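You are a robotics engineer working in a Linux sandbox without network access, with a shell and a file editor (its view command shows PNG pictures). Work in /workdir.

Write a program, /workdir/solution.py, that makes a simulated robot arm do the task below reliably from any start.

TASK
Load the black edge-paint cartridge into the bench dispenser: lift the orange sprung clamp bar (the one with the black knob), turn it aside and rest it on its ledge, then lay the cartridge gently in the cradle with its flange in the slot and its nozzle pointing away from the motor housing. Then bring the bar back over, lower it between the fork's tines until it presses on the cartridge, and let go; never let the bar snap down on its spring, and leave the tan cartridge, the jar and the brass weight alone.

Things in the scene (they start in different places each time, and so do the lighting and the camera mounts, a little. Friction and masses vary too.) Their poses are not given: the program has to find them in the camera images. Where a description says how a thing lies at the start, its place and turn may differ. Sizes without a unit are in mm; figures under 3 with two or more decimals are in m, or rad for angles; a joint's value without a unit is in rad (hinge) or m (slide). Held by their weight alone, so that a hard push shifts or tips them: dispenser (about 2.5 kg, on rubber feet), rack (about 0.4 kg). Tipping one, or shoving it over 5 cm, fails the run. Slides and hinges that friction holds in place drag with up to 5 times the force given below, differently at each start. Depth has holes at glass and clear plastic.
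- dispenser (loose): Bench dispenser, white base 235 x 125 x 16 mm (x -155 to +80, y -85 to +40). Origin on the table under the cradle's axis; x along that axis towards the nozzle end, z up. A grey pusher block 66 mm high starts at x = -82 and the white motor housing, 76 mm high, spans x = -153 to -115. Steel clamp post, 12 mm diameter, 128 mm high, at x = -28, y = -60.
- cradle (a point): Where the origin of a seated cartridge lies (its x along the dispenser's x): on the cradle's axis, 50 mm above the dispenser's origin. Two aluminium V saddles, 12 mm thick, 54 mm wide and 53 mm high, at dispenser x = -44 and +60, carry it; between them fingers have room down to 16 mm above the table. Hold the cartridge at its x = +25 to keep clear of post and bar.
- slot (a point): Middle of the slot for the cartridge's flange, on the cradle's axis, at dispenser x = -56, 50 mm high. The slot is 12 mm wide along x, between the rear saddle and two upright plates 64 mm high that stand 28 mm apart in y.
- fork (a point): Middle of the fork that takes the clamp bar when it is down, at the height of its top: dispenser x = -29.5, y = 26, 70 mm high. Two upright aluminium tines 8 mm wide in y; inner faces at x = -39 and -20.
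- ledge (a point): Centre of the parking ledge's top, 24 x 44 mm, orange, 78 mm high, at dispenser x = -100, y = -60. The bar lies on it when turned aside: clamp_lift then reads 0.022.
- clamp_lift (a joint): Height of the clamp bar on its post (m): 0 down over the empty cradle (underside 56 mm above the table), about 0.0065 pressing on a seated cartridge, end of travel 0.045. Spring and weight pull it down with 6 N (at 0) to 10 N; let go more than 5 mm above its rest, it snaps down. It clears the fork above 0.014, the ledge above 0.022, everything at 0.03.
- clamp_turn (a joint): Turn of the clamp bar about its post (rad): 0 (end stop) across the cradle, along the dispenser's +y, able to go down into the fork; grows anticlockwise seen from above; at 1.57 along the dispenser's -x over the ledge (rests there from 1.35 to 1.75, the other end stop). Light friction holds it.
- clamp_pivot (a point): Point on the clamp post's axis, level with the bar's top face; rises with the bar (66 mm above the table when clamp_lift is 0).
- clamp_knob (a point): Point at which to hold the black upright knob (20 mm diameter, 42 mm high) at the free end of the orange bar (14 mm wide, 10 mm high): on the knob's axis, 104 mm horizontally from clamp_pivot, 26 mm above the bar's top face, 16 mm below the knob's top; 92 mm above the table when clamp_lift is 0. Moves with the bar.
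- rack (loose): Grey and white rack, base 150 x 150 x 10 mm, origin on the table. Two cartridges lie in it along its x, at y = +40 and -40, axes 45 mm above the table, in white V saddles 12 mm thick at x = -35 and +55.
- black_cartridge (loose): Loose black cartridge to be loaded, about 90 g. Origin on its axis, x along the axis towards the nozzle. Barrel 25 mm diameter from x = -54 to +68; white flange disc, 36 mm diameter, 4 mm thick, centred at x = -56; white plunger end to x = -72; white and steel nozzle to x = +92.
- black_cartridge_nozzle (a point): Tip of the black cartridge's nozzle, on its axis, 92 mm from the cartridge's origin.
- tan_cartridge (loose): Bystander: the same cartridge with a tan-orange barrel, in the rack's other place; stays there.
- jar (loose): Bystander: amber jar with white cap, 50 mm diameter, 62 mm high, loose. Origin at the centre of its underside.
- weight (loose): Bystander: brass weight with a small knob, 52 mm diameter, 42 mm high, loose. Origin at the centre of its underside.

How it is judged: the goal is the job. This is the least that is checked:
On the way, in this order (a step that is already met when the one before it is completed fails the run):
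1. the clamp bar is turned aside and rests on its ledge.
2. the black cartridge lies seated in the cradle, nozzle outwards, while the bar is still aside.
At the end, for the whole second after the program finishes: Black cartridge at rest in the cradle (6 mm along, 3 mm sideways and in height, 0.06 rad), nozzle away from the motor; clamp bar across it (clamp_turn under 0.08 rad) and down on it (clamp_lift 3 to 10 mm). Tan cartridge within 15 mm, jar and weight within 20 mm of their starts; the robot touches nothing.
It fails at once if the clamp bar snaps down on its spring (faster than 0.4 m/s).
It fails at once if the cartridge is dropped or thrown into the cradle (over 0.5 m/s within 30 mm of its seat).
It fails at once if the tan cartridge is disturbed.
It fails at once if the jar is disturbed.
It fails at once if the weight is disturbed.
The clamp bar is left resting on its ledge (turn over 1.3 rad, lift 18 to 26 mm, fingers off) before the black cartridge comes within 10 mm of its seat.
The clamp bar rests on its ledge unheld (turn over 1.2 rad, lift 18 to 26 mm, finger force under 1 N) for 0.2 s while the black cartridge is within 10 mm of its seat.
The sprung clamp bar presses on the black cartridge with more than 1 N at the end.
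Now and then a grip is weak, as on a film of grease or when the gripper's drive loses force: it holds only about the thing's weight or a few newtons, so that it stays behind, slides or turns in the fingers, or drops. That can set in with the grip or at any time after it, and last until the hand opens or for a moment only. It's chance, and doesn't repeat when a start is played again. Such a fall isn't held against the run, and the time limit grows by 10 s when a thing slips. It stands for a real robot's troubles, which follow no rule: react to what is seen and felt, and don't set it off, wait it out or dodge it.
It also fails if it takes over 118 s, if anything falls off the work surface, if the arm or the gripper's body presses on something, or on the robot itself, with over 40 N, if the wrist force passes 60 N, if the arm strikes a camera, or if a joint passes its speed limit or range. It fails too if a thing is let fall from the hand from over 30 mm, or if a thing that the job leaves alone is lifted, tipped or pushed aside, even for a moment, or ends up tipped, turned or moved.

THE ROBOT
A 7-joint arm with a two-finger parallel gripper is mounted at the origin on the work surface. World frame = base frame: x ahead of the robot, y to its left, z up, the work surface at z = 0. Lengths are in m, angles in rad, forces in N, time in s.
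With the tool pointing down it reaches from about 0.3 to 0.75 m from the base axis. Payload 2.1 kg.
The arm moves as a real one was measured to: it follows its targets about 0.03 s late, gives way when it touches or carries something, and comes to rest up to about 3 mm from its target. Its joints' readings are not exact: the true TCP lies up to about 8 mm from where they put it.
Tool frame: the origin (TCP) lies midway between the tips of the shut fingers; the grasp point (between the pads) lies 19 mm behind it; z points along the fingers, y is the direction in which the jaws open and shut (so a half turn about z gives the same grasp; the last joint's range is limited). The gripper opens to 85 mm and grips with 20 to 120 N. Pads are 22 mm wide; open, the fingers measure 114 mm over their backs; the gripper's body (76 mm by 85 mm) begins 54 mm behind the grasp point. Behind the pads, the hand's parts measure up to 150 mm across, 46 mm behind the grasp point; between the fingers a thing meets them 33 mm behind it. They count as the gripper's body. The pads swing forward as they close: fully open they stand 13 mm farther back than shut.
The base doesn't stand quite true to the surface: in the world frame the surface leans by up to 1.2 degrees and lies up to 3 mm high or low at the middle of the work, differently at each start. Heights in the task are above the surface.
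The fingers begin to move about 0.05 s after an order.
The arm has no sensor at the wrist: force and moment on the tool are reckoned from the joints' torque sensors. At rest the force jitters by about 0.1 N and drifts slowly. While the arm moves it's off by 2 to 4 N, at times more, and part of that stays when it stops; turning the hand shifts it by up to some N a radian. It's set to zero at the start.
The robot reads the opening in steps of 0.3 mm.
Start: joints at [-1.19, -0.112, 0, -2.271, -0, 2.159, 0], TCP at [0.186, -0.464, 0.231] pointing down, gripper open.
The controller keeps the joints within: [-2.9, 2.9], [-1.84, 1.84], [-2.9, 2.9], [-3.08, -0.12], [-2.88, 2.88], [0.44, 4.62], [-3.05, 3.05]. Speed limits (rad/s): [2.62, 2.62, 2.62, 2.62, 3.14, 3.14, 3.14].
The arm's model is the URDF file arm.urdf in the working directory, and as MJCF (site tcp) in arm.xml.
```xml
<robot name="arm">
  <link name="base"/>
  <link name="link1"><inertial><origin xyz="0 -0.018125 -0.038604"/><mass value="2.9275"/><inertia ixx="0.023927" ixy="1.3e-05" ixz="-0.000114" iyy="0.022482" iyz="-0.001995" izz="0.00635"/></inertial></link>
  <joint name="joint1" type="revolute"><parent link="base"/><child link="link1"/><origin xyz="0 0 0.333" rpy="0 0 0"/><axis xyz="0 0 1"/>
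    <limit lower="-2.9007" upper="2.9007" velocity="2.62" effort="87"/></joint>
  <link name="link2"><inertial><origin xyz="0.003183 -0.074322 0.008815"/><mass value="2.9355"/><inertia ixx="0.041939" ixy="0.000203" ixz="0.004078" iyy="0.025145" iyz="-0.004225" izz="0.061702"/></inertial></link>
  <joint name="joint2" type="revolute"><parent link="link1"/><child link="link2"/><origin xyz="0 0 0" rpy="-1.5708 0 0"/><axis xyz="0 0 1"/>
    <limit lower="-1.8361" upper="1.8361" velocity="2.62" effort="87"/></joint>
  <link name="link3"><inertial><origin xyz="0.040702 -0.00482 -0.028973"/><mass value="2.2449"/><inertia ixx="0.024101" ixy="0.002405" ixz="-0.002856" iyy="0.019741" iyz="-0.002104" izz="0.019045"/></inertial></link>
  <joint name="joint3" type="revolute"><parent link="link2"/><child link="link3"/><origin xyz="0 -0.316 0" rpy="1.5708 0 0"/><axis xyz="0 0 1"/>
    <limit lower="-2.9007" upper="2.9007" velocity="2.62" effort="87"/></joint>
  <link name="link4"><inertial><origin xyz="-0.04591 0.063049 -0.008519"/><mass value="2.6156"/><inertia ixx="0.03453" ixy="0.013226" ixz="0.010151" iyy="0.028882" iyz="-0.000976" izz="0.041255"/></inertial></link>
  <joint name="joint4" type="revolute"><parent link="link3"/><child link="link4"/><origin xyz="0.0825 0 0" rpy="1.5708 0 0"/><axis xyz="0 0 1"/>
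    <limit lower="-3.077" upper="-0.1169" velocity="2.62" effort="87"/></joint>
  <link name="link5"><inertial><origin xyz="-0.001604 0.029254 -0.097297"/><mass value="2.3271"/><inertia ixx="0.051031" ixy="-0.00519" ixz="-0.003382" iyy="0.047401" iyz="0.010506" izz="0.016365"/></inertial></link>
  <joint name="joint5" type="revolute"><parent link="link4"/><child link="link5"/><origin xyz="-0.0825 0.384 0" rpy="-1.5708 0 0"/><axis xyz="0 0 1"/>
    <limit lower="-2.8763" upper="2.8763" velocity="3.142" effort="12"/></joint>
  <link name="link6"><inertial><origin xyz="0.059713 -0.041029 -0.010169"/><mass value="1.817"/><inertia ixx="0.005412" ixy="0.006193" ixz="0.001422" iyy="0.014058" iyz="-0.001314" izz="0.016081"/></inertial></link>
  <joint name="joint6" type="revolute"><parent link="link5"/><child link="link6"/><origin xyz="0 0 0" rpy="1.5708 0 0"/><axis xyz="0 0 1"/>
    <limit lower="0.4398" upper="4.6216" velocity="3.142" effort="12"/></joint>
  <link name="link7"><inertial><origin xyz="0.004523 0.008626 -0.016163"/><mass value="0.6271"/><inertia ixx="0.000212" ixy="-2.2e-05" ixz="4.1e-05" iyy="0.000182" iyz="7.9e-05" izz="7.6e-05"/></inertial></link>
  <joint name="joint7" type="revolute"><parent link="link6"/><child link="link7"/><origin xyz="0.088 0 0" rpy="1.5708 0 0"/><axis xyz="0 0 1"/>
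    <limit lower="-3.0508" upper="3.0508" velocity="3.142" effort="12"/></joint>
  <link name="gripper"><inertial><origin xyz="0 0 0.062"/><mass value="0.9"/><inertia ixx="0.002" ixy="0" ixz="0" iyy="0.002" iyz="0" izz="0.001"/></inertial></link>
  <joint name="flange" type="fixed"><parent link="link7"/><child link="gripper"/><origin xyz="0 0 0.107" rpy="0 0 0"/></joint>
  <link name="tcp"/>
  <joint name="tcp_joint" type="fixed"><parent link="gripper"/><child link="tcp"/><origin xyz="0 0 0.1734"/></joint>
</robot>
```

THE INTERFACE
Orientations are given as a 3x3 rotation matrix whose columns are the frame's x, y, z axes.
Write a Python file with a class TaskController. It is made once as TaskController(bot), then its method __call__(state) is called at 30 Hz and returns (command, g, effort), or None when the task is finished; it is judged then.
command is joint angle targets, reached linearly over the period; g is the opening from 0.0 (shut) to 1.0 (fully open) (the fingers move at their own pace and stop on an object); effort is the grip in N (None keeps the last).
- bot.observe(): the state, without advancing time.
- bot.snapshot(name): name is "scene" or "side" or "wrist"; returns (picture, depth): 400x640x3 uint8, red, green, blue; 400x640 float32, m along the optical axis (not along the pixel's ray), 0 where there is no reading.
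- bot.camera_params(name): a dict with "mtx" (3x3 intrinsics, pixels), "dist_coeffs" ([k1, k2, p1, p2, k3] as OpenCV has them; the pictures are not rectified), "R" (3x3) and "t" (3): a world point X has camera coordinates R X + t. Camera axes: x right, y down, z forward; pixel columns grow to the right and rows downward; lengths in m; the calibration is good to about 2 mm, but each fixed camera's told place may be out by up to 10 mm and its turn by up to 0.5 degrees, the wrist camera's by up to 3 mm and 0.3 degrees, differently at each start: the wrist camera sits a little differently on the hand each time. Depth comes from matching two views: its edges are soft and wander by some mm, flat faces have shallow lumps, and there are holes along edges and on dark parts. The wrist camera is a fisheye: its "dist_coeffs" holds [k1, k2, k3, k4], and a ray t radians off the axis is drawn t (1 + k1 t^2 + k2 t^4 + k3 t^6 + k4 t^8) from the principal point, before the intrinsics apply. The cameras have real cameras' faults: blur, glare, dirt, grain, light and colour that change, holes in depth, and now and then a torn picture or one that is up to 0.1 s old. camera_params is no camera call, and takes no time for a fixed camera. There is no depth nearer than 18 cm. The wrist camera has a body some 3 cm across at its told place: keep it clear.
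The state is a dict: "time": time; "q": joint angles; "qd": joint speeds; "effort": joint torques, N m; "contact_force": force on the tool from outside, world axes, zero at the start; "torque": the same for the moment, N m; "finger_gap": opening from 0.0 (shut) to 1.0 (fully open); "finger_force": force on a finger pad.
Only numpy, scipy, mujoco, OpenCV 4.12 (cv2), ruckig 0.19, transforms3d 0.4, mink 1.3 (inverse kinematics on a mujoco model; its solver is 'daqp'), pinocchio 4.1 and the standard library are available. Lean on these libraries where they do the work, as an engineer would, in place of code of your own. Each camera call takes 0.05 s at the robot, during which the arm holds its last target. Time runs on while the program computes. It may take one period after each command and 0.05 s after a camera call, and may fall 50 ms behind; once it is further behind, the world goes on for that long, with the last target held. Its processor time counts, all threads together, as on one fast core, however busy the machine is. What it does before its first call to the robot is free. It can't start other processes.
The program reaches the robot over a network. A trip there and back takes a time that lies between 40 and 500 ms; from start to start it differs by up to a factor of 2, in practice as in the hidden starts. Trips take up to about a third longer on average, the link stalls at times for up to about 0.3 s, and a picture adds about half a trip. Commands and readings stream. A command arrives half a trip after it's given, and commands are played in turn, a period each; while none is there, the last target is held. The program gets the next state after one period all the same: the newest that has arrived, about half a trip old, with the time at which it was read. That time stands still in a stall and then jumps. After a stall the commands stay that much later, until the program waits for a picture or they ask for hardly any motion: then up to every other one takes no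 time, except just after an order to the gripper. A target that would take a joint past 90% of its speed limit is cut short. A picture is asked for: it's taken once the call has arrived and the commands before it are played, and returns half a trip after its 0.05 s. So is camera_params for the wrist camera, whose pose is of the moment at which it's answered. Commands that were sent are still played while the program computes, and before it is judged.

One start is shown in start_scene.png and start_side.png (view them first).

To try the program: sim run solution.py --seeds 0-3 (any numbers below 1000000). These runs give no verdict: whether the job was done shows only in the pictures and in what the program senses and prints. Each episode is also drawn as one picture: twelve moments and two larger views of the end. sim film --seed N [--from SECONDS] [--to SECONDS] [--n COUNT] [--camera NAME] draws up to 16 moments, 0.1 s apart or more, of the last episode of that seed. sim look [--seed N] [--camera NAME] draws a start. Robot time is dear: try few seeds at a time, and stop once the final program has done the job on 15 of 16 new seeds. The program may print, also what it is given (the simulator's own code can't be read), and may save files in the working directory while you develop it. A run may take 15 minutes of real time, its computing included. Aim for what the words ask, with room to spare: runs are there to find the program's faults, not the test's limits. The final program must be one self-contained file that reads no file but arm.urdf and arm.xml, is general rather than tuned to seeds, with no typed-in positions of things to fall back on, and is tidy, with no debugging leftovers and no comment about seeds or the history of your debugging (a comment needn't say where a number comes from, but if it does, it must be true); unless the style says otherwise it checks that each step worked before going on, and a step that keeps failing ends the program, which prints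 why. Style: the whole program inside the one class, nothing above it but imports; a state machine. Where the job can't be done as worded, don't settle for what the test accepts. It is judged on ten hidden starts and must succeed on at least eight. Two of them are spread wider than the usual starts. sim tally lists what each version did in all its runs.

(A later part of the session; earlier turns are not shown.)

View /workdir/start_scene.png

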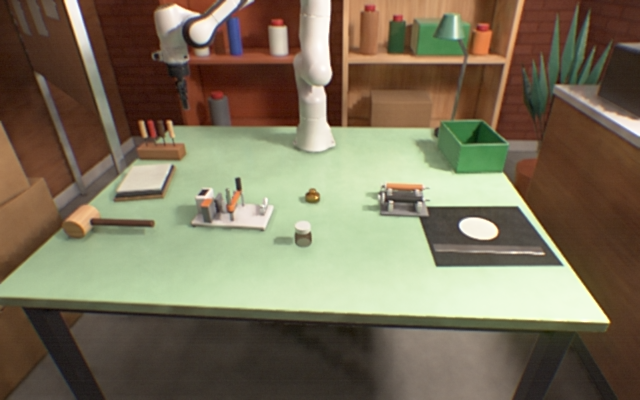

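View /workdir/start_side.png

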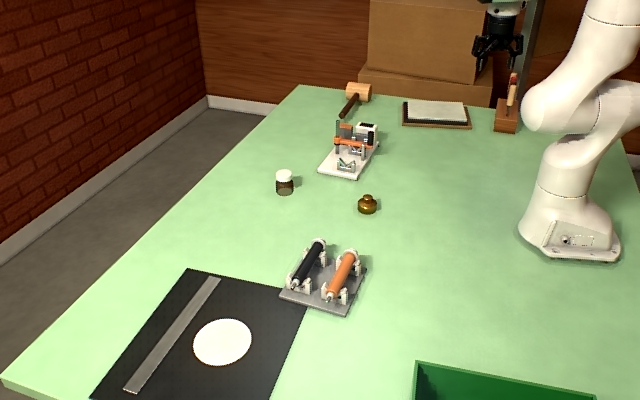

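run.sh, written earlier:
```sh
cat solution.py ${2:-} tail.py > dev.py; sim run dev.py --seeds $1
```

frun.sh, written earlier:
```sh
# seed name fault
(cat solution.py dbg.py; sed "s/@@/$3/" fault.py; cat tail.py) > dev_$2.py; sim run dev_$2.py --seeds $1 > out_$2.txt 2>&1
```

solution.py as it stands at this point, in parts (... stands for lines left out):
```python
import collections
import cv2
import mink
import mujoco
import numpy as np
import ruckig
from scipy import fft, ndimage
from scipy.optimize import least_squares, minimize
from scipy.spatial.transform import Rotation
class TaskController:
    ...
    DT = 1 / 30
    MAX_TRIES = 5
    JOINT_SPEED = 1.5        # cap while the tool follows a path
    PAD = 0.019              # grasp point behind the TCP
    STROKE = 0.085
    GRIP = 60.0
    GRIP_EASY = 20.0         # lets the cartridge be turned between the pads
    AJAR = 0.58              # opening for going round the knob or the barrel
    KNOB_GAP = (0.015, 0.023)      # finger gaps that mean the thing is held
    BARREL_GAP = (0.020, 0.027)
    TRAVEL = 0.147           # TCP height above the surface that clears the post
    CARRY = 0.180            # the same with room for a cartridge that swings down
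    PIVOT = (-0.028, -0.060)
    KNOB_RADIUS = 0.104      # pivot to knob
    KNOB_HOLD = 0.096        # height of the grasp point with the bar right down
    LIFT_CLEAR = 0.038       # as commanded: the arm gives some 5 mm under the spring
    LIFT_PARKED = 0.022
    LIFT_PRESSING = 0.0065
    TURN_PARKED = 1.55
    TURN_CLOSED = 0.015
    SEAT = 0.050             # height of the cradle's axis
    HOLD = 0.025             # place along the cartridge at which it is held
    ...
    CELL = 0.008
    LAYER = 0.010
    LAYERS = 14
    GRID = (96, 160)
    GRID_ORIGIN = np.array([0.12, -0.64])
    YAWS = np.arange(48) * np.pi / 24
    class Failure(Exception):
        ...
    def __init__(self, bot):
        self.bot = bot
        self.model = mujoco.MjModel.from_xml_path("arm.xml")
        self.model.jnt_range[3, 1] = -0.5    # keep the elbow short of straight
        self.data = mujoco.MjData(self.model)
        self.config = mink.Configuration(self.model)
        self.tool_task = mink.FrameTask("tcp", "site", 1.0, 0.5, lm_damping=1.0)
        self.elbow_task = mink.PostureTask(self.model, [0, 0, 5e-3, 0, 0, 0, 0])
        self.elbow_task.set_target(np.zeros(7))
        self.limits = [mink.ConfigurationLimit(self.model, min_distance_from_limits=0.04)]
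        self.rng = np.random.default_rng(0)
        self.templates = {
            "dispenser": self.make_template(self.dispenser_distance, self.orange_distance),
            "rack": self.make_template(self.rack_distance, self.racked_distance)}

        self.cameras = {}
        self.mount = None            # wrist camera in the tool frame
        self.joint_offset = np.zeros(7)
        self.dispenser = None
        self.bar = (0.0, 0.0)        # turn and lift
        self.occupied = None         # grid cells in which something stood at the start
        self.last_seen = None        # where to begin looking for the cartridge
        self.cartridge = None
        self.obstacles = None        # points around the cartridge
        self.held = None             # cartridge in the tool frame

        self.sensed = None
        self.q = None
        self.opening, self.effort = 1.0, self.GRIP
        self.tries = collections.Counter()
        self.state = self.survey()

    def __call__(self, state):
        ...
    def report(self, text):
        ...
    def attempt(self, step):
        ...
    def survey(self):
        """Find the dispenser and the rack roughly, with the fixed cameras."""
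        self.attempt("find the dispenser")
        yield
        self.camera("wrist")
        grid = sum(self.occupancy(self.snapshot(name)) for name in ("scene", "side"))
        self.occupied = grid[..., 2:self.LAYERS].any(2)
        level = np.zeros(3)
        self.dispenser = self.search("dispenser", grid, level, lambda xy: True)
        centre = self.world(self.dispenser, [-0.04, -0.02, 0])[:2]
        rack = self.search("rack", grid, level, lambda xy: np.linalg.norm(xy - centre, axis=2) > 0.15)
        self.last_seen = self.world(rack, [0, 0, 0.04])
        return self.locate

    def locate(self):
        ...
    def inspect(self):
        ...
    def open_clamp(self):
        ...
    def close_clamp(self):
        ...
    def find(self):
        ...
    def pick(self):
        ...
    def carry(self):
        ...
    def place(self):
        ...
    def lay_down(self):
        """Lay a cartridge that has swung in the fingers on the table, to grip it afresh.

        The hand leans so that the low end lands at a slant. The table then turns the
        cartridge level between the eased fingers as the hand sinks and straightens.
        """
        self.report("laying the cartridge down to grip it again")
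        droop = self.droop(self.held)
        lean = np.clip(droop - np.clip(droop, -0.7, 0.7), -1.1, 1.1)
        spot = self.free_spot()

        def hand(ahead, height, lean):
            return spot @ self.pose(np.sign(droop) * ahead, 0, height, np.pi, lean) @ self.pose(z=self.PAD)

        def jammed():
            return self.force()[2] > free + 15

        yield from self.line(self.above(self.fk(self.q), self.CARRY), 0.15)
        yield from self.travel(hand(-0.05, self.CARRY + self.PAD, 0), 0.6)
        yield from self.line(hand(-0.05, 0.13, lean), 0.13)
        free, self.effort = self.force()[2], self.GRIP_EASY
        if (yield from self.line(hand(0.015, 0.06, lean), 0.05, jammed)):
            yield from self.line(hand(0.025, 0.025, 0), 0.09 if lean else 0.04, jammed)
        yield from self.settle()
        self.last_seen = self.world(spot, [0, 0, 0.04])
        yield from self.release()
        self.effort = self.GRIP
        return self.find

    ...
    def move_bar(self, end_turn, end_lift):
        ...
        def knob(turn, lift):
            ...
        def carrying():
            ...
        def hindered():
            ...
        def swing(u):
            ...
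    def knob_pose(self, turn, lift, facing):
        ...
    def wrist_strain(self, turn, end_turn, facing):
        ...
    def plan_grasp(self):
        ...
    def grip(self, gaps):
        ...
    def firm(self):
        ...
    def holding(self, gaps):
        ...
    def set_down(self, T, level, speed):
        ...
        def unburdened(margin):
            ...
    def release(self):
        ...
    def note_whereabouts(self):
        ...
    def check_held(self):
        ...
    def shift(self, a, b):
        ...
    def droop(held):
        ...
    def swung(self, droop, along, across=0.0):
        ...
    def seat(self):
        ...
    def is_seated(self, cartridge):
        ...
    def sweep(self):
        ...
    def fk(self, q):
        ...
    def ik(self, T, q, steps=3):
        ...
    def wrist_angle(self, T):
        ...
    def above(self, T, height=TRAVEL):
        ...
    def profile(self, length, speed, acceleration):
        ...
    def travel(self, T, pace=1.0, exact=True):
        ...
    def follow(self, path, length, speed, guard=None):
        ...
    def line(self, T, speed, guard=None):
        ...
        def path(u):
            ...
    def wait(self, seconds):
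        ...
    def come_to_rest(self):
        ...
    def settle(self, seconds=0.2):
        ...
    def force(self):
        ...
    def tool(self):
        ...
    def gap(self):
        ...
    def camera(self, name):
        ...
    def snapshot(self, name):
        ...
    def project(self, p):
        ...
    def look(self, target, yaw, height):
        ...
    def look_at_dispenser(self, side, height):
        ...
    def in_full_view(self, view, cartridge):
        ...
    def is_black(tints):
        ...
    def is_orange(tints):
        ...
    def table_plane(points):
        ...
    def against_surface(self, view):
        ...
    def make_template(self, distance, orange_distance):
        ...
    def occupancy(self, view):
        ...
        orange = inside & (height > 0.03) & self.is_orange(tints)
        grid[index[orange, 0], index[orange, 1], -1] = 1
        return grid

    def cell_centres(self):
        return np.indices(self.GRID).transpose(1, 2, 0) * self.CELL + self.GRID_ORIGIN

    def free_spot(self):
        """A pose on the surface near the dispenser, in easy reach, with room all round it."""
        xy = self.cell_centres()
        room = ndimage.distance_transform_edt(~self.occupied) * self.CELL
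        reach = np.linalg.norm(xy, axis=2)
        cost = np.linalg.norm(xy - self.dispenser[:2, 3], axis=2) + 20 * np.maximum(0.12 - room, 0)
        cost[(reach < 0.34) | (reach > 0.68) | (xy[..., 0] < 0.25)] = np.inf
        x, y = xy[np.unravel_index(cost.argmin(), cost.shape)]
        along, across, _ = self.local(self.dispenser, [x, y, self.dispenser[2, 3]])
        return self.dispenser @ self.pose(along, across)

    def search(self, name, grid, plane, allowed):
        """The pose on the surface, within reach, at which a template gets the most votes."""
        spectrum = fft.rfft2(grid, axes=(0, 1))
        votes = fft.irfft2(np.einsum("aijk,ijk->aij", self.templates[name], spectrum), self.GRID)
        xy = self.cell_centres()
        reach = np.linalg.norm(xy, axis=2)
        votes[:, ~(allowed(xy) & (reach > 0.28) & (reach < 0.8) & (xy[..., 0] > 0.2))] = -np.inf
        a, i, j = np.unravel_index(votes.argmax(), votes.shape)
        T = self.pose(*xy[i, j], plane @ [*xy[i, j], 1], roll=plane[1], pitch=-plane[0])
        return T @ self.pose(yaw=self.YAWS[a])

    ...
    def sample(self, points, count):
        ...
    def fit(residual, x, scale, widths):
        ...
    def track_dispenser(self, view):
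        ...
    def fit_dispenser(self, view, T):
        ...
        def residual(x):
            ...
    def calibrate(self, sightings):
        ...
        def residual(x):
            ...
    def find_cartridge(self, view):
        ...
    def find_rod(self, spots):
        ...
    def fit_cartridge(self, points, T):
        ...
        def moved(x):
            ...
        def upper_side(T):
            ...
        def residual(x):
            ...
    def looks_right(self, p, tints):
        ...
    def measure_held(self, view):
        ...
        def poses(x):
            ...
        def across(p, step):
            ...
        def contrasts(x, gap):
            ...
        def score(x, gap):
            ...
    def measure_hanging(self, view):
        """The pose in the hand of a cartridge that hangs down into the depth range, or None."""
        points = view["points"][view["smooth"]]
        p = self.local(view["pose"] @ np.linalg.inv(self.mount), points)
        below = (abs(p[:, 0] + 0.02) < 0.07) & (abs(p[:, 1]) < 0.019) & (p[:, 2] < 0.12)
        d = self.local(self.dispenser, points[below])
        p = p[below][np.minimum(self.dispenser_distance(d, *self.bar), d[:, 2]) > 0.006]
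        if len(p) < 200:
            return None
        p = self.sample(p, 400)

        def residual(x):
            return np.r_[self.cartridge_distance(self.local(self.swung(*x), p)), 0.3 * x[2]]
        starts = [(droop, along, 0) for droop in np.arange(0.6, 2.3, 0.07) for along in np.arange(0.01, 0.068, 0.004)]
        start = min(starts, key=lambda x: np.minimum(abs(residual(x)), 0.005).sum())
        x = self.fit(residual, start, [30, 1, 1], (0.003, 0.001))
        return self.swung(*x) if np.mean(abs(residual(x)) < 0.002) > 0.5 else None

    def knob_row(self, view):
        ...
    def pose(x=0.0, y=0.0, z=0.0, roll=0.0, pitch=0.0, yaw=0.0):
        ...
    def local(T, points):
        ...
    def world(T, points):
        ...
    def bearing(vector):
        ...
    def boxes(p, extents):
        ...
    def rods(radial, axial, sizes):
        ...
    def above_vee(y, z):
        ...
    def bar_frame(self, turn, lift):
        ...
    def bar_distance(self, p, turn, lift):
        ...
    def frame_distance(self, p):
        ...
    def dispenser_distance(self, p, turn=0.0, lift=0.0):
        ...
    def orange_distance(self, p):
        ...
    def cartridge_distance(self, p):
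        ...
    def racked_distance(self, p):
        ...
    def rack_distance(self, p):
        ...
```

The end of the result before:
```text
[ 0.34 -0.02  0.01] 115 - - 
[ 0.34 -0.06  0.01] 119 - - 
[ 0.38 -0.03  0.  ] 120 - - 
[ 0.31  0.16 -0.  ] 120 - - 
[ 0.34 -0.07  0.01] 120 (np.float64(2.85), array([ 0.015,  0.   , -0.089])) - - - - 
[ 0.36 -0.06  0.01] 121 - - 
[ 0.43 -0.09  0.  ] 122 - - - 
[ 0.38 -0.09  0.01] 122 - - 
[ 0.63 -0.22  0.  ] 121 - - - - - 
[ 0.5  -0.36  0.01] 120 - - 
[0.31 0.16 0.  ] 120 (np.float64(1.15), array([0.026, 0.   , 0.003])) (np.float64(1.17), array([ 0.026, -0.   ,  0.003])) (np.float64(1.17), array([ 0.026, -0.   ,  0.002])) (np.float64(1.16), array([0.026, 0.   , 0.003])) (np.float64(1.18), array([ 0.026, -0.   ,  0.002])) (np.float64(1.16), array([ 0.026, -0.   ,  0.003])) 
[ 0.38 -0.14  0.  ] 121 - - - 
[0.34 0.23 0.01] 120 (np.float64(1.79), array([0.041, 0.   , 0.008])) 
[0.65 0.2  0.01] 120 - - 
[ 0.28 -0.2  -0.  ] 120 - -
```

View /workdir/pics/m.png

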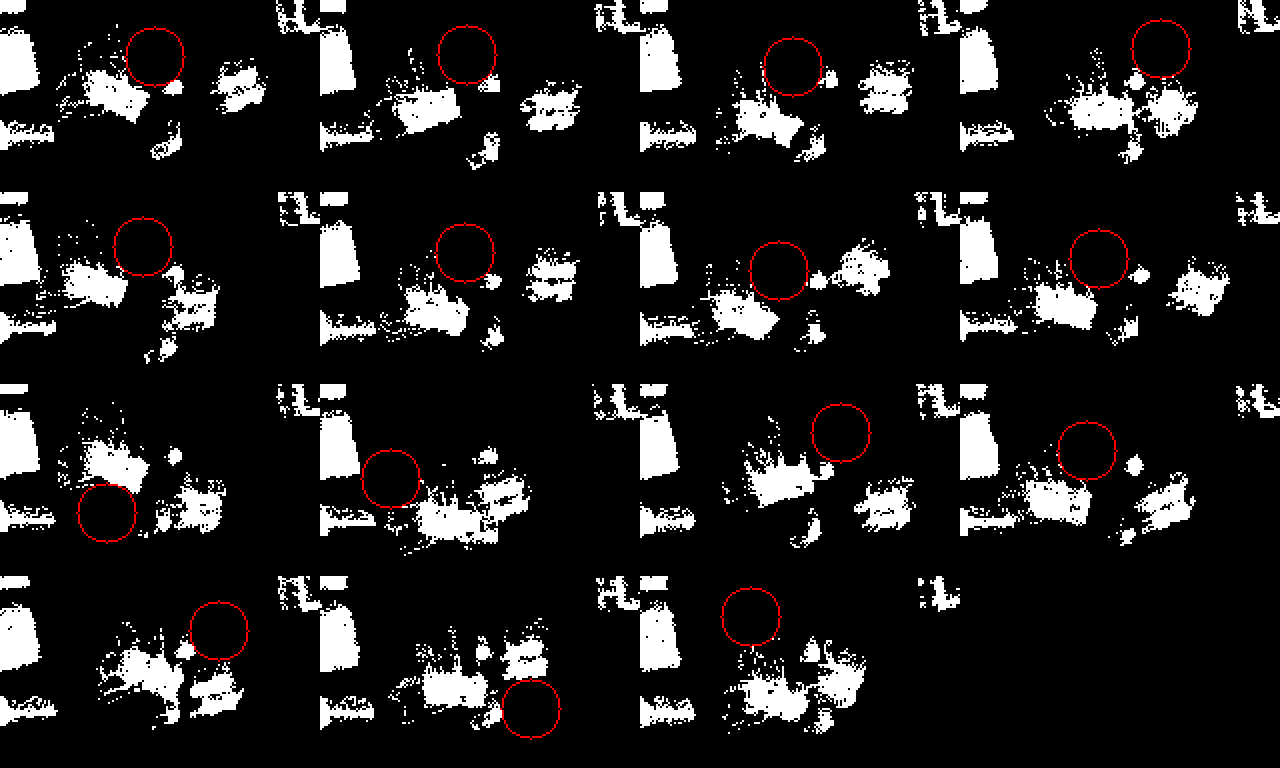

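```bash
cd /workdir; python - <<'E'
s=open('solution.py').read()
def rep(a,b):
    global s
    assert s.count(a)==1,a
    s=s.replace(a,b)
a=s.index("    def free_spot(self):");b=s.index("    def search(self")
s=s[:a]+'''    def free_spot(self, side):
        """A pose on the surface near the dispenser with room all round, x square to the arm's reach.

        The hand is to lean along x times `side`, so nothing tall may stand that way.
        """
        xy = self.cell_centres()
        reach = np.linalg.norm(xy, axis=2)
        room, headroom = (ndimage.distance_transform_edt(~self.occupied[..., layer:].any(2)) * self.CELL
                          for layer in (2, 8))
        wrist = xy + 0.17 * side * xy[..., ::-1] * [-1, 1] / reach[..., None]
        headroom = ndimage.map_coordinates(headroom, np.moveaxis((wrist - self.GRID_ORIGIN) / self.CELL, 2, 0),
                                           order=0, mode="nearest")
        cost = np.linalg.norm(xy - self.dispenser[:2, 3], axis=2)
        cost += 20 * (np.maximum(0.12 - room, 0) + np.maximum(0.11 - headroom, 0))
        cost[(reach < 0.36) | (reach > 0.68) | (xy[..., 0] < 0.25)] = np.inf
        spot = xy[np.unravel_index(cost.argmin(), cost.shape)]
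        x, y, _ = self.local(self.dispenser, [*spot, self.dispenser[2, 3]])
        return self.dispenser @ self.pose(x, y, yaw=self.bearing(spot) + np.pi / 2 - self.bearing(self.dispenser[:, 0]))

'''+s[b:]
rep("grid[..., 2:self.LAYERS].any(2)","grid[..., :self.LAYERS] > 0")
rep("# grid cells in which","# voxels in which")
rep("        spot = self.free_spot()\n","        side = 1 if droop >= 0 else -1\n        spot = self.free_spot(side)\n")
rep("np.sign(droop) * ahead","side * ahead")
rep("return self.swung(*x) if np.mean(abs(residual(x)) < 0.002) > 0.5 else None","between_pads = abs(x[2]) < 0.025\n        return self.swung(*x) if between_pads and np.mean(abs(residual(x)) < 0.002) > 0.5 else None")
open('solution.py','w').write(s)
open('dbg.py','a').write('''    def measure_hanging(s,v):
        r=super().measure_hanging(v)
        if r is not None: s.report(f"hanging {s.droop(r):.2f} {s.local(r,np.array([0,0,-.019])).round(3)}")
        return r
''')
E
bash frun.sh 18 a "('carry',0.5,.5,24.82)" & bash frun.sh 14 b "('carry',0.5,.25,24.82)" & bash frun.sh 16 c "('carry',0.5,99,24.79)" & wait; cat out_[a-c].txt
```

```text
seed 18: ran (79.67 s, 1.97 s of it while the program computed)
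  peaks (forces smoothed over 0.04 s; joint_speed as a share of its limit): {'wrist_N': 11.14, 'joint_speed': 0.63}
  printed:
    data/r_1799216232_2881.pkl
       4.2 s  disp [0.507 0.001 0.009] yaw 1.15 rack [0.59 0.22 0.04]
      12.3 s  row 252 F [ 0.6 -3.5 -0.1] gap 18.0 ff 59
      14.2 s  row 251 F [ 2.6 -3.8 -9.4] gap 18.0 ff 59
      18.8 s  down True over 6.7 cmd -2.0 err [-0.7 -0.5  0. ]
      22.1 s  bar at 1.539 rad, 21.5 mm; cartridge not seated
      24.4 s  cart [204.3  34.   44.7] ax [0.759 0.651 0.006] n 5111 tint [0.3  0.25 0.29]
      29.9 s  held [-1.3  0.3 -2.  -1.3  0.3 -1.6] gap 23.1 ff 59
      32.2 s  fault over
      33.1 s  hanging 1.68 [0.039 0.    0.007]
      33.1 s  the cartridge has moved 133 mm in the hand
      33.1 s  laying the cartridge down to grip it again
      45.8 s  cart [124.  225.8  14.8] ax [ 0.534  0.845 -0.037] n 3807 tint [0.32 0.27 0.3 ]
      46.7 s  cart [123.9 225.7  14.8] ax [ 0.533  0.845 -0.038] n 3521 tint [0.33 0.28 0.31]
      52.4 s  held [-1.3  0.  -0.8 -1.3  0.  -0.8] gap 22.5 ff 59
      55.9 s  held [-1.1 -0.  -0.4 -1.1 -0.   0.2] gap 22.5 ff 59
      58.0 s  held [-0.2 -0.1 -0.2 -0.2 -0.1 -0.3] gap 22.5 ff 59
      60.8 s  down True over 5.3 cmd -2.0 err [-0.1 -1.1 -0.1]
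      64.2 s  cart [ 0.1  0.1 49.9] ax [1.    0.003 0.004] n 4669 tint [0.29 0.24 0.28]
      64.2 s  bar at 1.534 rad, 21.5 mm; cartridge seated
      67.7 s  row 253 F [ 2.9 -3.4 -0.3] gap 18.0 ff 59
      69.1 s  row 253 F [  5.1  -4.2 -10.1] gap 18.0 ff 59
      74.3 s  down True over 4.0 cmd -2.0 err [-0.3 -0.6 -1.9]
      78.1 s  cart [-0.1  0.2 50. ] ax [1.    0.001 0.005] n 3698 tint [0.28 0.23 0.26]
      78.1 s  bar at 0.003 rad, 5.9 mm; cartridge seated
      78.1 s  done
seed 18 drawn, picture: /workdir/pics/film_26_18.png
1 run
seed 14: ran (73.25 s, 2.08 s of it while the program computed)
  peaks (forces smoothed over 0.04 s; joint_speed as a share of its limit): {'wrist_N': 12.86, 'joint_speed': 0.63}
  printed:
    data/r_1799216232_2882.pkl
       3.4 s  disp [ 0.481 -0.048  0.005] yaw 1.78 rack [0.62 0.35 0.04]
      10.8 s  row 252 F [ 0.6 -1.9 -0.2] gap 18.4 ff 59
      12.5 s  row 251 F [  5.2  -0.1 -10.3] gap 18.4 ff 59
      17.1 s  down True over 5.7 cmd -2.0 err [-0.5 -0.4  0.3]
      20.0 s  bar at 1.552 rad, 21.6 mm; cartridge not seated
      22.3 s  cart [ 354.2 -171.4   45. ] ax [ 0.998 -0.067  0.007] n 5611 tint [0.33 0.27 0.31]
      27.5 s  held [-1.4  0.  -0.6 -1.4  0.  -1.1] gap 23.1 ff 59
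      29.5 s  fault over
      30.9 s  hanging 0.90 [0.029 0.    0.001]
      30.9 s  the cartridge has moved 71 mm in the hand
      30.9 s  laying the cartridge down to grip it again
      40.1 s  cart [248.8 110.4  15.2] ax [ 0.952  0.304 -0.037] n 4128 tint [0.33 0.28 0.31]
      40.9 s  cart [248.6 110.3  15.2] ax [ 0.952  0.304 -0.038] n 3998 tint [0.33 0.27 0.31]
      45.1 s  the grip is weak
      47.6 s  held [-2.7  0.  -0.2 -2.8  0.  -1.3] gap 22.8 ff 59
      51.2 s  held [-2.4  0.1  0.1 -2.4  0.1  0.1] gap 22.8 ff 59
      53.1 s  held [-0.   0.1  0.2 -0.   0.1  0.2] gap 22.8 ff 59
      55.8 s  down True over 5.3 cmd -2.0 err [-0.6 -0.7  0.1]
      58.8 s  cart [ 0.6  0.2 50.2] ax [ 1.    -0.002  0.005] n 5062 tint [0.36 0.29 0.34]
      58.8 s  bar at 1.553 rad, 21.7 mm; cartridge seated
      61.9 s  row 252 F [ 0.3  1.6 -0.2] gap 18.4 ff 59
      63.2 s  row 252 F [ 2.6  0.3 -9.8] gap 18.4 ff 59
      68.2 s  down True over 3.5 cmd -2.0 err [-0.2  0.3 -1.5]
      71.7 s  cart [ 0.6 -0.7 50.1] ax [ 1.    -0.004  0.007] n 3845 tint [0.36 0.29 0.33]
      71.7 s  bar at -0.002 rad, 6.2 mm; cartridge seated
      71.7 s  done
seed 14 drawn, picture: /workdir/pics/film_27_14.png
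1 run
seed 16: ran (72.57 s, 2.13 s of it while the program computed)
  peaks (forces smoothed over 0.04 s; joint_speed as a share of its limit): {'wrist_N': 10.07, 'joint_speed': 0.64}
  printed:
    data/r_1799216232_2885.pkl
       3.2 s  disp [ 0.654 -0.089  0.012] yaw 1.37 rack [0.58 0.1  0.04]
      10.7 s  row 255 F [ 1.6  1.2 -0. ] gap 18.4 ff 59
      12.4 s  row 254 F [ 4.1  1.4 -9.3] gap 18.0 ff 59
      16.8 s  down True over 6.1 cmd -2.0 err [-1.6 -0.8  0.2]
      19.6 s  bar at 1.540 rad, 21.7 mm; cartridge not seated
      21.6 s  cart [143.2 148.9  44.2] ax [0.88  0.474 0.008] n 5489 tint [0.32 0.27 0.31]
      27.0 s  held [-1.8  0.1 -0.1 -1.8  0.1 -0.6] gap 23.1 ff 59
      30.0 s  hanging 1.26 [0.028 0.    0.003]
      30.0 s  the cartridge has moved 97 mm in the hand
      30.0 s  laying the cartridge down to grip it again
      37.4 s  fault over
      41.2 s  cart [-227.6  245.    15.9] ax [ 0.913 -0.406 -0.047] n 4142 tint [0.3  0.25 0.3 ]
      41.8 s  cart [-227.6  245.    16. ] ax [ 0.911 -0.409 -0.046] n 4044 tint [0.27 0.22 0.26]
      47.3 s  held [-1.8 -0.2 -0.2 -1.8 -0.2 -0.2] gap 22.8 ff 59
      50.8 s  held [-1.5 -0.4  0.5 -1.5 -0.4  1.6] gap 22.8 ff 59
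      52.6 s  held [-0.1 -0.4  0.5 -0.1 -0.4  1.4] gap 22.8 ff 59
      55.4 s  down True over 3.7 cmd -2.0 err [-0.1 -0.7 -0. ]
      58.4 s  cart [-0.1 -0.1 50.2] ax [ 1.    -0.001  0.001] n 5106 tint [0.33 0.28 0.32]
      58.4 s  bar at 1.537 rad, 21.7 mm; cartridge seated
      61.4 s  row 252 F [1.8 5.1 0. ] gap 18.4 ff 59
      62.6 s  row 252 F [ 2.   5.3 -8.7] gap 18.4 ff 59
      67.7 s  down True over 1.6 cmd -2.0 err [ 0.6 -0.5 -1.7]
      71.0 s  cart [ 0.2 -0.1 50. ] ax [ 1.    -0.004  0.003] n 4072 tint [0.31 0.24 0.29]
      71.0 s  bar at -0.001 rad, 6.2 mm; cartridge seated
      71.0 s  done
seed 16 drawn, picture: /workdir/pics/film_28_16.png
1 run
```

```bash
cd /workdir; sim film --seed 18 --from 35.5 --to 43 --n 16 --camera side; sim film --seed 16 --from 32 --to 39 --n 16 --camera scene
```

View /workdir/pics/part_0_18.png

```text
picture: /workdir/pics/part_1_18.png
picture: /workdir/pics/part_2_16.png
```

```text
The path /workdir/pics/part_0_18.png does not exist. Please provide a valid path.
```

View /workdir/pics/part_1_18.png

View /workdir/pics/part_2_16.png

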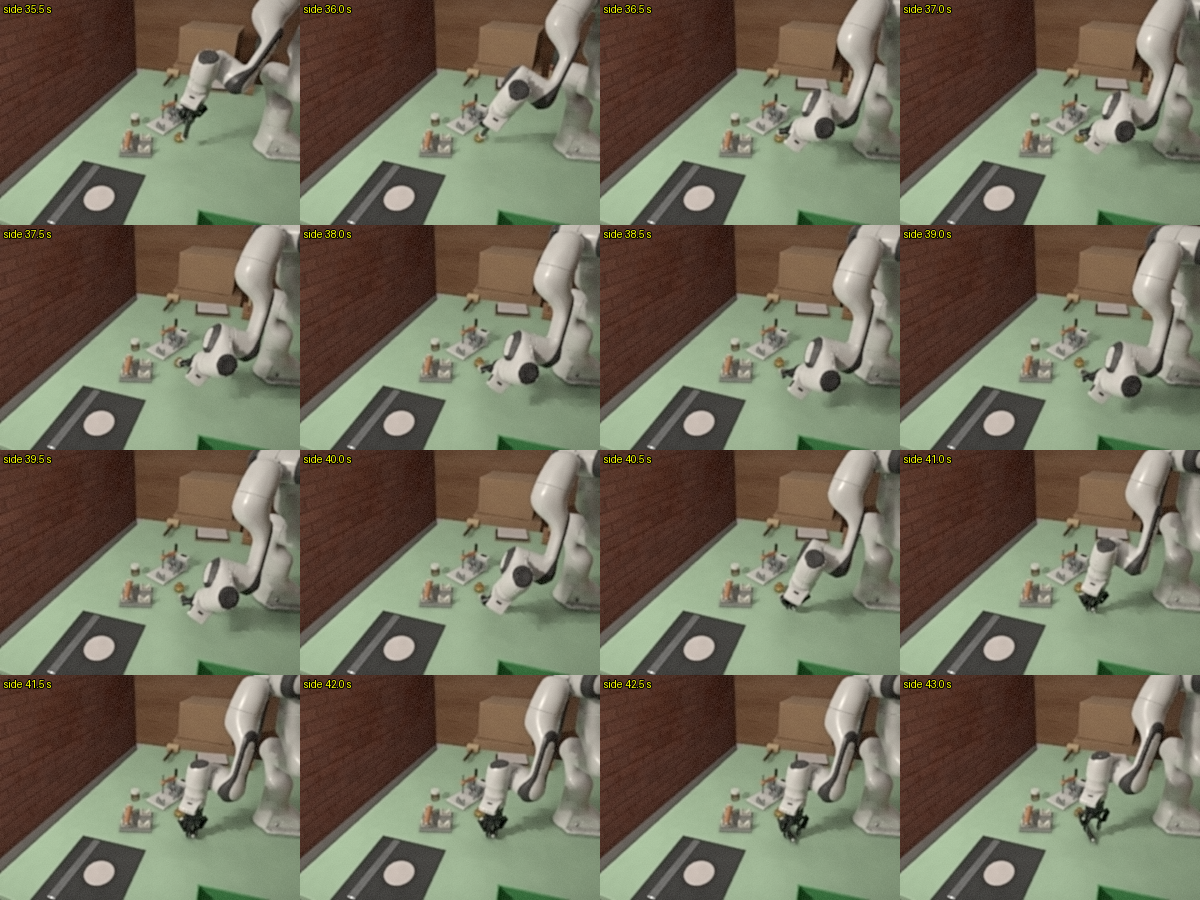

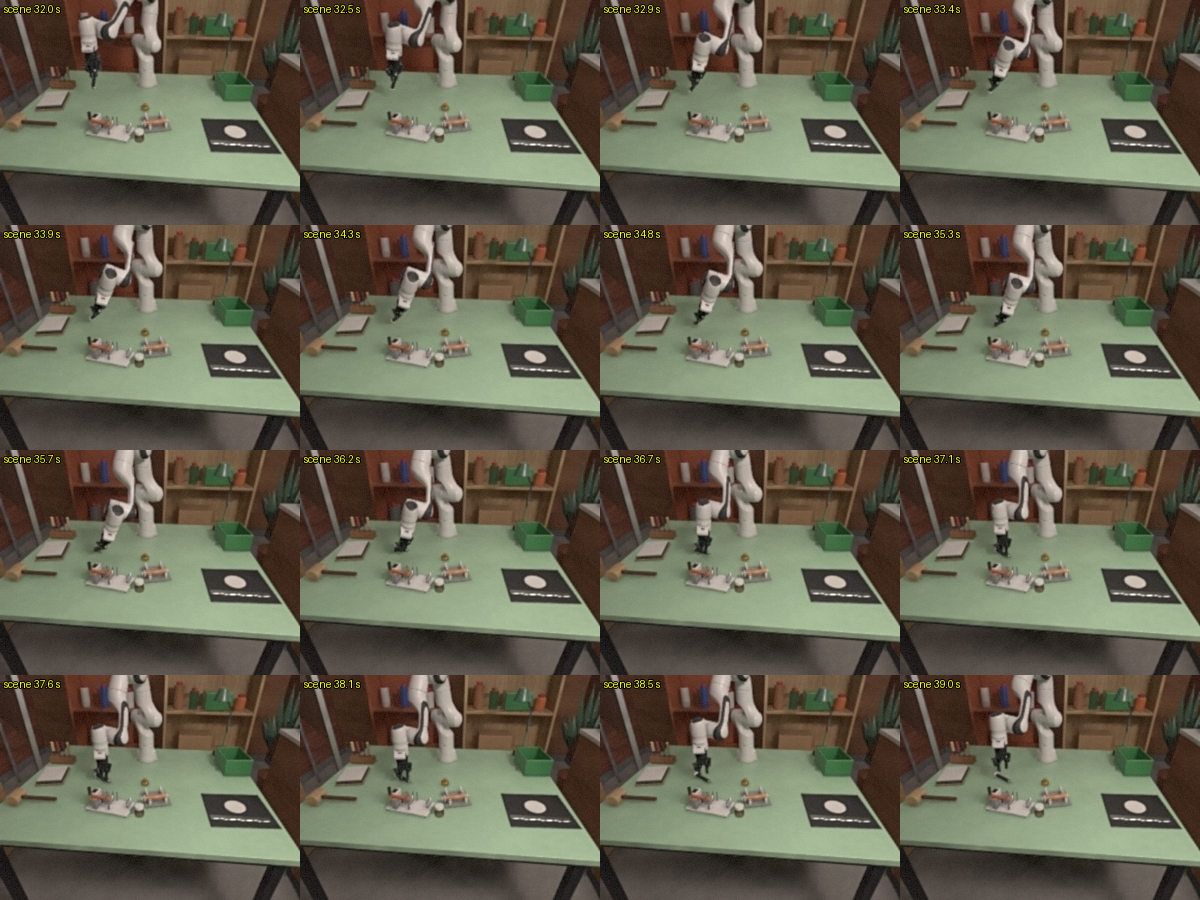

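```bash
cd /workdir; sed -n 1,470p solution.py; awk 'length>118' solution.py; wc -l solution.py
```

```text
import collections

import cv2
import mink
import mujoco
import numpy as np
import ruckig
from scipy import fft, ndimage
from scipy.optimize import least_squares, minimize
from scipy.spatial.transform import Rotation


class TaskController:
    """Loads the black cartridge into the dispenser.

    A state machine. Each state is a generator that yields once per control period and
    returns the next state, or None to finish:

        survey -> locate -> open_clamp -> inspect -> find -> pick -> carry -> place
               -> inspect -> close_clamp -> inspect

    `inspect` looks at the dispenser and chooses the step that is still needed, so a step
    that went wrong is done again from wherever the things have ended up. A cartridge that
    falls goes back to `find`; one that swings in the fingers goes there by way of `lay_down`.

    Poses are 4x4 matrices. Shapes are signed distance functions with their sizes in mm;
    all other lengths are in m.
    """

    DT = 1 / 30
    MAX_TRIES = 5
    JOINT_SPEED = 1.5        # cap while the tool follows a path

    PAD = 0.019              # grasp point behind the TCP
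    STROKE = 0.085
    GRIP = 60.0
    GRIP_EASY = 20.0         # lets the cartridge be turned between the pads
    AJAR = 0.58              # opening for going round the knob or the barrel
    KNOB_GAP = (0.015, 0.023)      # finger gaps that mean the thing is held
    BARREL_GAP = (0.020, 0.027)
    TRAVEL = 0.147           # TCP height above the surface that clears the post
    CARRY = 0.180            # the same with room for a cartridge that swings down

    PIVOT = (-0.028, -0.060)
    KNOB_RADIUS = 0.104      # pivot to knob
    KNOB_HOLD = 0.096        # height of the grasp point with the bar right down
    LIFT_CLEAR = 0.038       # as commanded: the arm gives some 5 mm under the spring
    LIFT_PARKED = 0.022
    LIFT_PRESSING = 0.0065
    TURN_PARKED = 1.55
    TURN_CLOSED = 0.015
    SEAT = 0.050             # height of the cradle's axis
    HOLD = 0.025             # place along the cartridge at which it is held

    # Voxel grid over the arm's reach, for the coarse search.
    CELL = 0.008
    LAYER = 0.010
    LAYERS = 14
    GRID = (96, 160)
    GRID_ORIGIN = np.array([0.12, -0.64])
    YAWS = np.arange(48) * np.pi / 24

    class Failure(Exception):
        """The job cannot go on."""

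    def __init__(self, bot):
        self.bot = bot
        self.model = mujoco.MjModel.from_xml_path("arm.xml")
        self.model.jnt_range[3, 1] = -0.5    # keep the elbow short of straight
        self.data = mujoco.MjData(self.model)
        self.config = mink.Configuration(self.model)
        self.tool_task = mink.FrameTask("tcp", "site", 1.0, 0.5, lm_damping=1.0)
        self.elbow_task = mink.PostureTask(self.model, [0, 0, 5e-3, 0, 0, 0, 0])
        self.elbow_task.set_target(np.zeros(7))
        self.limits = [mink.ConfigurationLimit(self.model, min_distance_from_limits=0.04)]
        self.rng = np.random.default_rng(0)
        self.templates = {
            "dispenser": self.make_template(self.dispenser_distance, self.orange_distance),
            "rack": self.make_template(self.rack_distance, self.racked_distance)}

        self.cameras = {}
        self.mount = None            # wrist camera in the tool frame
        self.joint_offset = np.zeros(7)
        self.dispenser = None
        self.bar = (0.0, 0.0)        # turn and lift
        self.occupied = None         # voxels in which something stood at the start
        self.last_seen = None        # where to begin looking for the cartridge
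        self.cartridge = None
        self.obstacles = None        # points around the cartridge
        self.held = None             # cartridge in the tool frame

        self.sensed = None
        self.q = None
        self.opening, self.effort = 1.0, self.GRIP
        self.tries = collections.Counter()
        self.state = self.survey()

    def __call__(self, state):
        self.sensed = state
        if self.q is None:
            self.q = np.array(state["q"], float)
        while self.state is not None:
            try:
                next(self.state)
                return self.q, self.opening, self.effort
            except StopIteration as end:
                self.state = end.value() if end.value else None
            except self.Failure as why:
                self.report(f"giving up: {why}")
                self.state = None
        return None

    def report(self, text):
        print(f"{self.sensed['time']:6.1f} s  {text}")

    def attempt(self, step):
        self.tries[step] += 1
        if self.tries[step] > self.MAX_TRIES:
            raise self.Failure(f"could not {step} in {self.MAX_TRIES} tries")

    # ------------------------------------------------------------------ states

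    def survey(self):
        """Find the dispenser and the rack roughly, with the fixed cameras."""
        self.attempt("find the dispenser")
        yield
        self.camera("wrist")
        grid = sum(self.occupancy(self.snapshot(name)) for name in ("scene", "side"))
        self.occupied = grid[..., :self.LAYERS] > 0
        level = np.zeros(3)
        self.dispenser = self.search("dispenser", grid, level, lambda xy: True)
        centre = self.world(self.dispenser, [-0.04, -0.02, 0])[:2]
        rack = self.search("rack", grid, level, lambda xy: np.linalg.norm(xy - centre, axis=2) > 0.15)
        self.last_seen = self.world(rack, [0, 0, 0.04])
        return self.locate

    def locate(self):
        """Measure the dispenser from three hand poses, and calibrate the hand from them."""
        sightings = []
        for side, distance in ((-np.pi / 2, 0.36), (0, 0.265), (-np.pi / 2, 0.265)):
            view = yield from self.look_at_dispenser(side, distance)
            if not self.track_dispenser(view):
                self.report("the dispenser does not show properly in the wrist camera")
                return self.survey
            sightings.append((view["q"], np.linalg.inv(view["pose"]) @ self.dispenser))
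        self.calibrate(sightings)
        return self.open_clamp

    def inspect(self):
        """See how the bar and the cradle stand, and choose the next step."""
        self.opening = 1.0
        view = yield from self.look_at_dispenser(0, 0.265)
        if not self.track_dispenser(view):
            self.attempt("see the dispenser")
            return self.inspect
        turn, lift = self.bar
        parked = turn > 1.38 and abs(lift - self.LIFT_PARKED) < 0.0035
        closed = turn < 0.07 and 0.003 < lift < 0.010
        seated = False
        if self.tries["seat the cartridge"]:
            seated = self.is_seated(self.find_cartridge(view))
            if not seated:
                seated = self.is_seated(self.find_cartridge(self.snapshot("wrist")))
        self.report(f"bar at {turn:.3f} rad, {lift * 1000:.1f} mm; cartridge {'' if seated else 'not '}seated")
        if seated and closed:
            self.report("done")
            return None
        if seated:
            return self.close_clamp
        return self.find if parked else self.open_clamp

    def open_clamp(self):
        self.attempt("park the bar")
        yield from self.move_bar(self.TURN_PARKED, self.LIFT_PARKED)
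        return self.inspect

    def close_clamp(self):
        self.attempt("close the clamp")
        # A bar left lying on one of the tines is aimed further from that tine.
        turn, lift = self.bar
        on_tine = turn < 0.15 and lift > 0.010
        nudge = 0.012 * np.sign(self.TURN_CLOSED - turn) if on_tine else 0.0
        yield from self.move_bar(self.TURN_CLOSED + nudge, self.LIFT_PRESSING)
        return self.inspect

    def find(self):
        """Find the cartridge where it was last seen, or failing that, further around."""
        self.attempt("find the cartridge")
        self.opening = 1.0
        view = yield from self.look(self.last_seen, self.bearing(self.last_seen), 0.29)
        cartridge = self.find_cartridge(view)
        if cartridge is None:
            self.report("the cartridge is not in sight: searching")
            yield from self.sweep()
            return self.find
        self.last_seen = cartridge[:3, 3]
        if self.is_seated(cartridge):
            return self.inspect
        if not self.in_full_view(view, cartridge):
            return self.find
        if self.tries["seat the cartridge"]:
            # It has fallen, and may still be rolling.
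            yield from self.wait(0.3)
            before, view = cartridge, self.snapshot("wrist")
            cartridge = self.find_cartridge(view)
            if cartridge is None or np.linalg.norm(cartridge[:3, 3] - before[:3, 3]) > 0.004:
                return self.find
        points = view["points"][view["smooth"]]
        self.obstacles = points[self.cartridge_distance(self.local(cartridge, points)) > 0.005]
        self.cartridge = cartridge
        self.tries["find the cartridge"] = 0
        return self.pick

    def pick(self):
        """Grip the cartridge, raise it a little to see that it comes along, then lift it out."""
        self.attempt("pick up the cartridge")
        grasp = self.plan_grasp()
        self.held = np.linalg.inv(grasp) @ self.cartridge
        self.opening = self.AJAR
        yield from self.travel(self.above(grasp @ self.pose(z=-0.05)))
        yield from self.line(grasp @ self.pose(z=-0.05), 0.2)
        resting = self.force()[2]
        reached = yield from self.line(grasp, 0.08, guard=lambda: self.force()[2] > resting + 8)
        if reached and (yield from self.grip(self.BARREL_GAP)):
            resting = self.force()[2]
            yield from self.line(self.pose(z=0.018) @ grasp, 0.06)
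            yield from self.wait(0.2)
            seen = self.measure_held(self.snapshot("wrist"))
            if self.holding(self.BARREL_GAP) and self.firm() and (seen is None or self.shift(self.held, seen) < 0.008):
                yield from self.line(self.above(grasp, self.CARRY), 0.18)
                return self.carry
            self.report("the cartridge slipped as it was raised")
            if self.holding(self.BARREL_GAP):
                yield from self.set_down(grasp, resting + 2, 0.02)
        else:
            self.report("no proper grip on the cartridge")
        yield from self.release()
        return self.find

    def carry(self):
        self.attempt("seat the cartridge")
        self.tries["pick up the cartridge"] = self.tries["line up"] = 0
        for _ in self.travel(self.above(self.seat() @ np.linalg.inv(self.held), self.CARRY), 0.75):
            self.note_whereabouts()
            yield
        return self.place

    def place(self):
        """See how the cartridge sits in the hand, from on high and just over the cradle; lay it in."""
        self.tries["line up"] += 1
        hover = self.pose(z=0.045) @ self.seat()
        for last_look in (False, True):
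            seen = yield from self.check_held()
            if not self.holding(self.BARREL_GAP):
                self.report("the cartridge fell from the hand")
                yield from self.release()
                return self.find
            if seen is None:
                self.report("the cartridge is in the hand but does not show: taken to hang down")
                self.held = self.swung(1.8, self.HOLD)
                return self.lay_down
            steady, self.held = self.shift(self.held, seen) < 0.005, seen
            if abs(self.droop(seen)) > 0.45 or self.tries["line up"] > 3:
                return self.lay_down
            if not last_look:
                yield from self.line(hover @ np.linalg.inv(self.held), 0.12)
        if not steady:
            return self.place

        target, loaded = self.seat() @ np.linalg.inv(self.held), self.force()[2]
        yield from self.line(self.pose(z=0.028) @ target, 0.08)
        yield from self.set_down(target, loaded + 1.5, 0.025)
        if self.holding(self.BARREL_GAP) and self.tool()[2, 3] - target[2, 3] > 0.004:
            self.report("the cartridge stopped short of its seat")
            yield from self.line(hover @ np.linalg.inv(self.held), 0.08)
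            return self.place
        yield from self.release()
        return self.inspect

    def lay_down(self):
        """Lay a cartridge that has swung in the fingers on the table, to grip it afresh.

        The hand leans so that the low end lands at a slant. The table then turns the
        cartridge level between the eased fingers as the hand sinks and straightens.
        """
        self.report("laying the cartridge down to grip it again")
        droop = self.droop(self.held)
        lean = np.clip(droop - np.clip(droop, -0.7, 0.7), -1.1, 1.1)
        side = 1 if droop >= 0 else -1
        spot = self.free_spot(side)

        def hand(ahead, height, lean):
            return spot @ self.pose(side * ahead, 0, height, np.pi, lean) @ self.pose(z=self.PAD)

        def jammed():
            return self.force()[2] > free + 15

        yield from self.line(self.above(self.fk(self.q), self.CARRY), 0.15)
        yield from self.travel(hand(-0.05, self.CARRY + self.PAD, 0), 0.6)
        yield from self.line(hand(-0.05, 0.13, lean), 0.13)
        free, self.effort = self.force()[2], self.GRIP_EASY
        if (yield from self.line(hand(0.015, 0.06, lean), 0.05, jammed)):
            yield from self.line(hand(0.025, 0.025, 0), 0.09 if lean else 0.04, jammed)
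        yield from self.settle()
        self.last_seen = self.world(spot, [0, 0, 0.04])
        yield from self.release()
        self.effort = self.GRIP
        return self.find

    # ------------------------------------------------------------------ handling

    def move_bar(self, end_turn, end_lift):
        """Lift the bar by its knob, turn it, and let go only once it rests on something."""
        turn, lift = self.bar
        facing = min((-np.pi / 2, np.pi / 2), key=lambda f: self.wrist_strain(turn, end_turn, f))

        def knob(turn, lift):
            return self.knob_pose(turn, lift, facing)

        self.opening = self.AJAR
        yield from self.travel(self.above(knob(turn, lift)))
        resting = self.force()[2]
        reached = yield from self.line(knob(turn, lift), 0.1, guard=lambda: self.force()[2] > resting + 8)
        if not (reached and (yield from self.grip(self.KNOB_GAP))):
            self.report("no proper grip on the knob")
            yield from self.release()
            return
        row = self.knob_row(self.snapshot("wrist"))
        unloaded = self.force()

        def carrying():
            return self.holding(self.KNOB_GAP) and self.force()[2] < unloaded[2] - 3.5

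        def hindered():
            return not carrying() or np.linalg.norm((self.force() - unloaded)[:2]) > 20

        def swing(u):
            nonlocal turn
            turn = start + u * (end_turn - start)
            return knob(turn, self.LIFT_CLEAR)

        yield from self.line(knob(turn, self.LIFT_CLEAR), 0.05)
        yield from self.wait(0.2)
        slid = row - self.knob_row(self.snapshot("wrist")) > 6
        turned = False
        for _ in range(3):    # a jolt in the force reading only interrupts the swing
            if turned or slid or hindered():
                break
            start = turn
            turned = yield from self.follow(swing, self.KNOB_RADIUS * abs(end_turn - turn), 0.07, hindered)
            yield from self.settle()
        if not (turned and carrying()):
            self.report("the bar did not come along with the hand")
        level = unloaded[2] - 2.0
        if self.holding(self.KNOB_GAP) and self.force()[2] < level:
            target = knob(turn, end_lift if turned else 0.0)
            if not (yield from self.set_down(target, level, 0.025 if turned else 0.015)):
                if not (yield from self.set_down(knob(turn, 0.0), level, 0.015)):
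                    raise self.Failure("the bar finds nothing to rest on")
        yield from self.release()

    def knob_pose(self, turn, lift, facing):
        return self.dispenser @ self.bar_frame(turn, lift) @ self.pose(
            0, self.KNOB_RADIUS, self.KNOB_HOLD - self.PAD, roll=np.pi, yaw=facing)

    def wrist_strain(self, turn, end_turn, facing):
        """Cost of a hand facing for a turn of the bar: the last joint has to stay in range."""
        angles = np.unwrap([self.wrist_angle(self.knob_pose(t, 0, facing)) for t in (turn, end_turn)])
        return max(abs(angles).max(), 2.85) + 0.01 * (facing > 0)

    def plan_grasp(self):
        """The grasp nearest the usual one that keeps the hand out of the surroundings."""
        near = self.obstacles[np.linalg.norm(self.obstacles - self.cartridge[:3, 3], axis=1) < 0.17][::3]
        options = []
        for along in (self.HOLD, 0.015, 0.035, 0.005):
            for roll in (0, 0.25, -0.25):
                for back in (0, 0.005, 0.010):
                    T = self.cartridge @ self.pose(along, roll=np.pi + roll) @ self.pose(z=self.PAD - back)
                    x, y, z = self.local(T, near).T * 1000
                    x_, y_ = abs(x), abs(y)
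                    hits = (((x_ < 14) & (y_ > 13) & (y_ < 43) & (z < 2))
                            | ((x_ < 22) & (y_ < 68) & (z < -38))
                            | ((x_ < 45) & (y_ < 78) & (z < -60))
                            | ((x > -105) & (x < 0) & (y_ < 45) & (z < -120)))
                    odd = 800 * abs(along - self.HOLD) + 60 * abs(roll) + 1500 * back
                    options.append((hits.sum() + odd, T))
        return min(options, key=lambda option: option[0])[1]

    def grip(self, gaps):
        """Close the fingers; tell whether they hold something of the right width firmly."""
        yield from self.wait(0.15)
        for _ in range(2):
            self.opening = 0.0
            yield from self.settle(0.6)
            if not gaps[0] < self.gap() < gaps[1]:
                return False
            if self.firm():
                return True
            self.report("the grip is weak")
            self.opening = self.AJAR
            yield from self.wait(0.5)
        return False

    def firm(self):
        return self.sensed["finger_force"] > 0.5 * self.GRIP

    def holding(self, gaps):
        return self.gap() > gaps[0]

    def set_down(self, T, level, speed):
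        """Lower to T and a little beyond, until the upward force passes `level` or the hand is empty."""
        def unburdened(margin):
            return self.force()[2] > level + margin or not self.holding(self.KNOB_GAP)

        for depth in (0.002, 0.004, 0.006, 0.008):
            yield from self.line(self.pose(z=-depth) @ T, speed, guard=lambda: unburdened(5))
            yield from self.settle()
            if unburdened(0):
                return True
        return False

    def release(self):
        """Open the fingers, and once they are seen to be open, draw the hand up and away."""
        self.opening = self.AJAR
        for _ in range(round(3.0 / self.DT)):
            yield
            if self.gap() > 0.032:
                break
        else:
            raise self.Failure("the gripper does not open")
        clear = self.fk(self.q) @ self.pose(z=-0.04)
        yield from self.line(clear, 0.15)
        yield from self.line(self.above(clear), 0.25)

    def note_whereabouts(self):
        if self.holding(self.BARREL_GAP):
            self.last_seen = np.r_[(self.tool() @ self.held)[:2, 3], self.dispenser[2, 3] + 0.04]

    def check_held(self):
        """The cartridge's pose in the hand as seen now, or None if it doesn't show."""
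        for _ in range(2):
            yield from self.wait(0.2)
            view = self.snapshot("wrist")
            self.note_whereabouts()
            if not self.holding(self.BARREL_GAP):
                return None
            seen = self.measure_hanging(view)
            if seen is None:
                seen = self.measure_held(view)
            if seen is not None:
                break
        else:
            return None
        if self.shift(self.held, seen) > 0.005:
            self.report(f"the cartridge has moved {self.shift(self.held, seen) * 1000:.0f} mm in the hand")
        # The picture is sharp along the axis; across it, only a clear change is believed.
        slid = self.held @ self.pose(self.local(self.held, seen[:3, 3])[0])
        return slid if self.shift(slid, seen) < 0.0045 else seen

    def shift(self, a, b):
        """How far the barrel's rear half moves between two poses of the cartridge."""
        ends = [[-0.054, 0, 0], [-0.010, 0, 0]]
        return np.linalg.norm(self.world(a, ends) - self.world(b, ends), axis=1).max()

    @staticmethod
    def droop(held):
        """Angle by which a held cartridge has swung, flange down."""
        return np.arctan2(-held[2, 0], held[0, 0])

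    def swung(self, droop, along, across=0.0):
            if self.holding(self.BARREL_GAP) and self.firm() and (seen is None or self.shift(self.held, seen) < 0.008):
        return self.dispenser @ self.pose(x, y, yaw=self.bearing(spot) + np.pi / 2 - self.bearing(self.dispenser[:, 0]))
1075 solution.py
```

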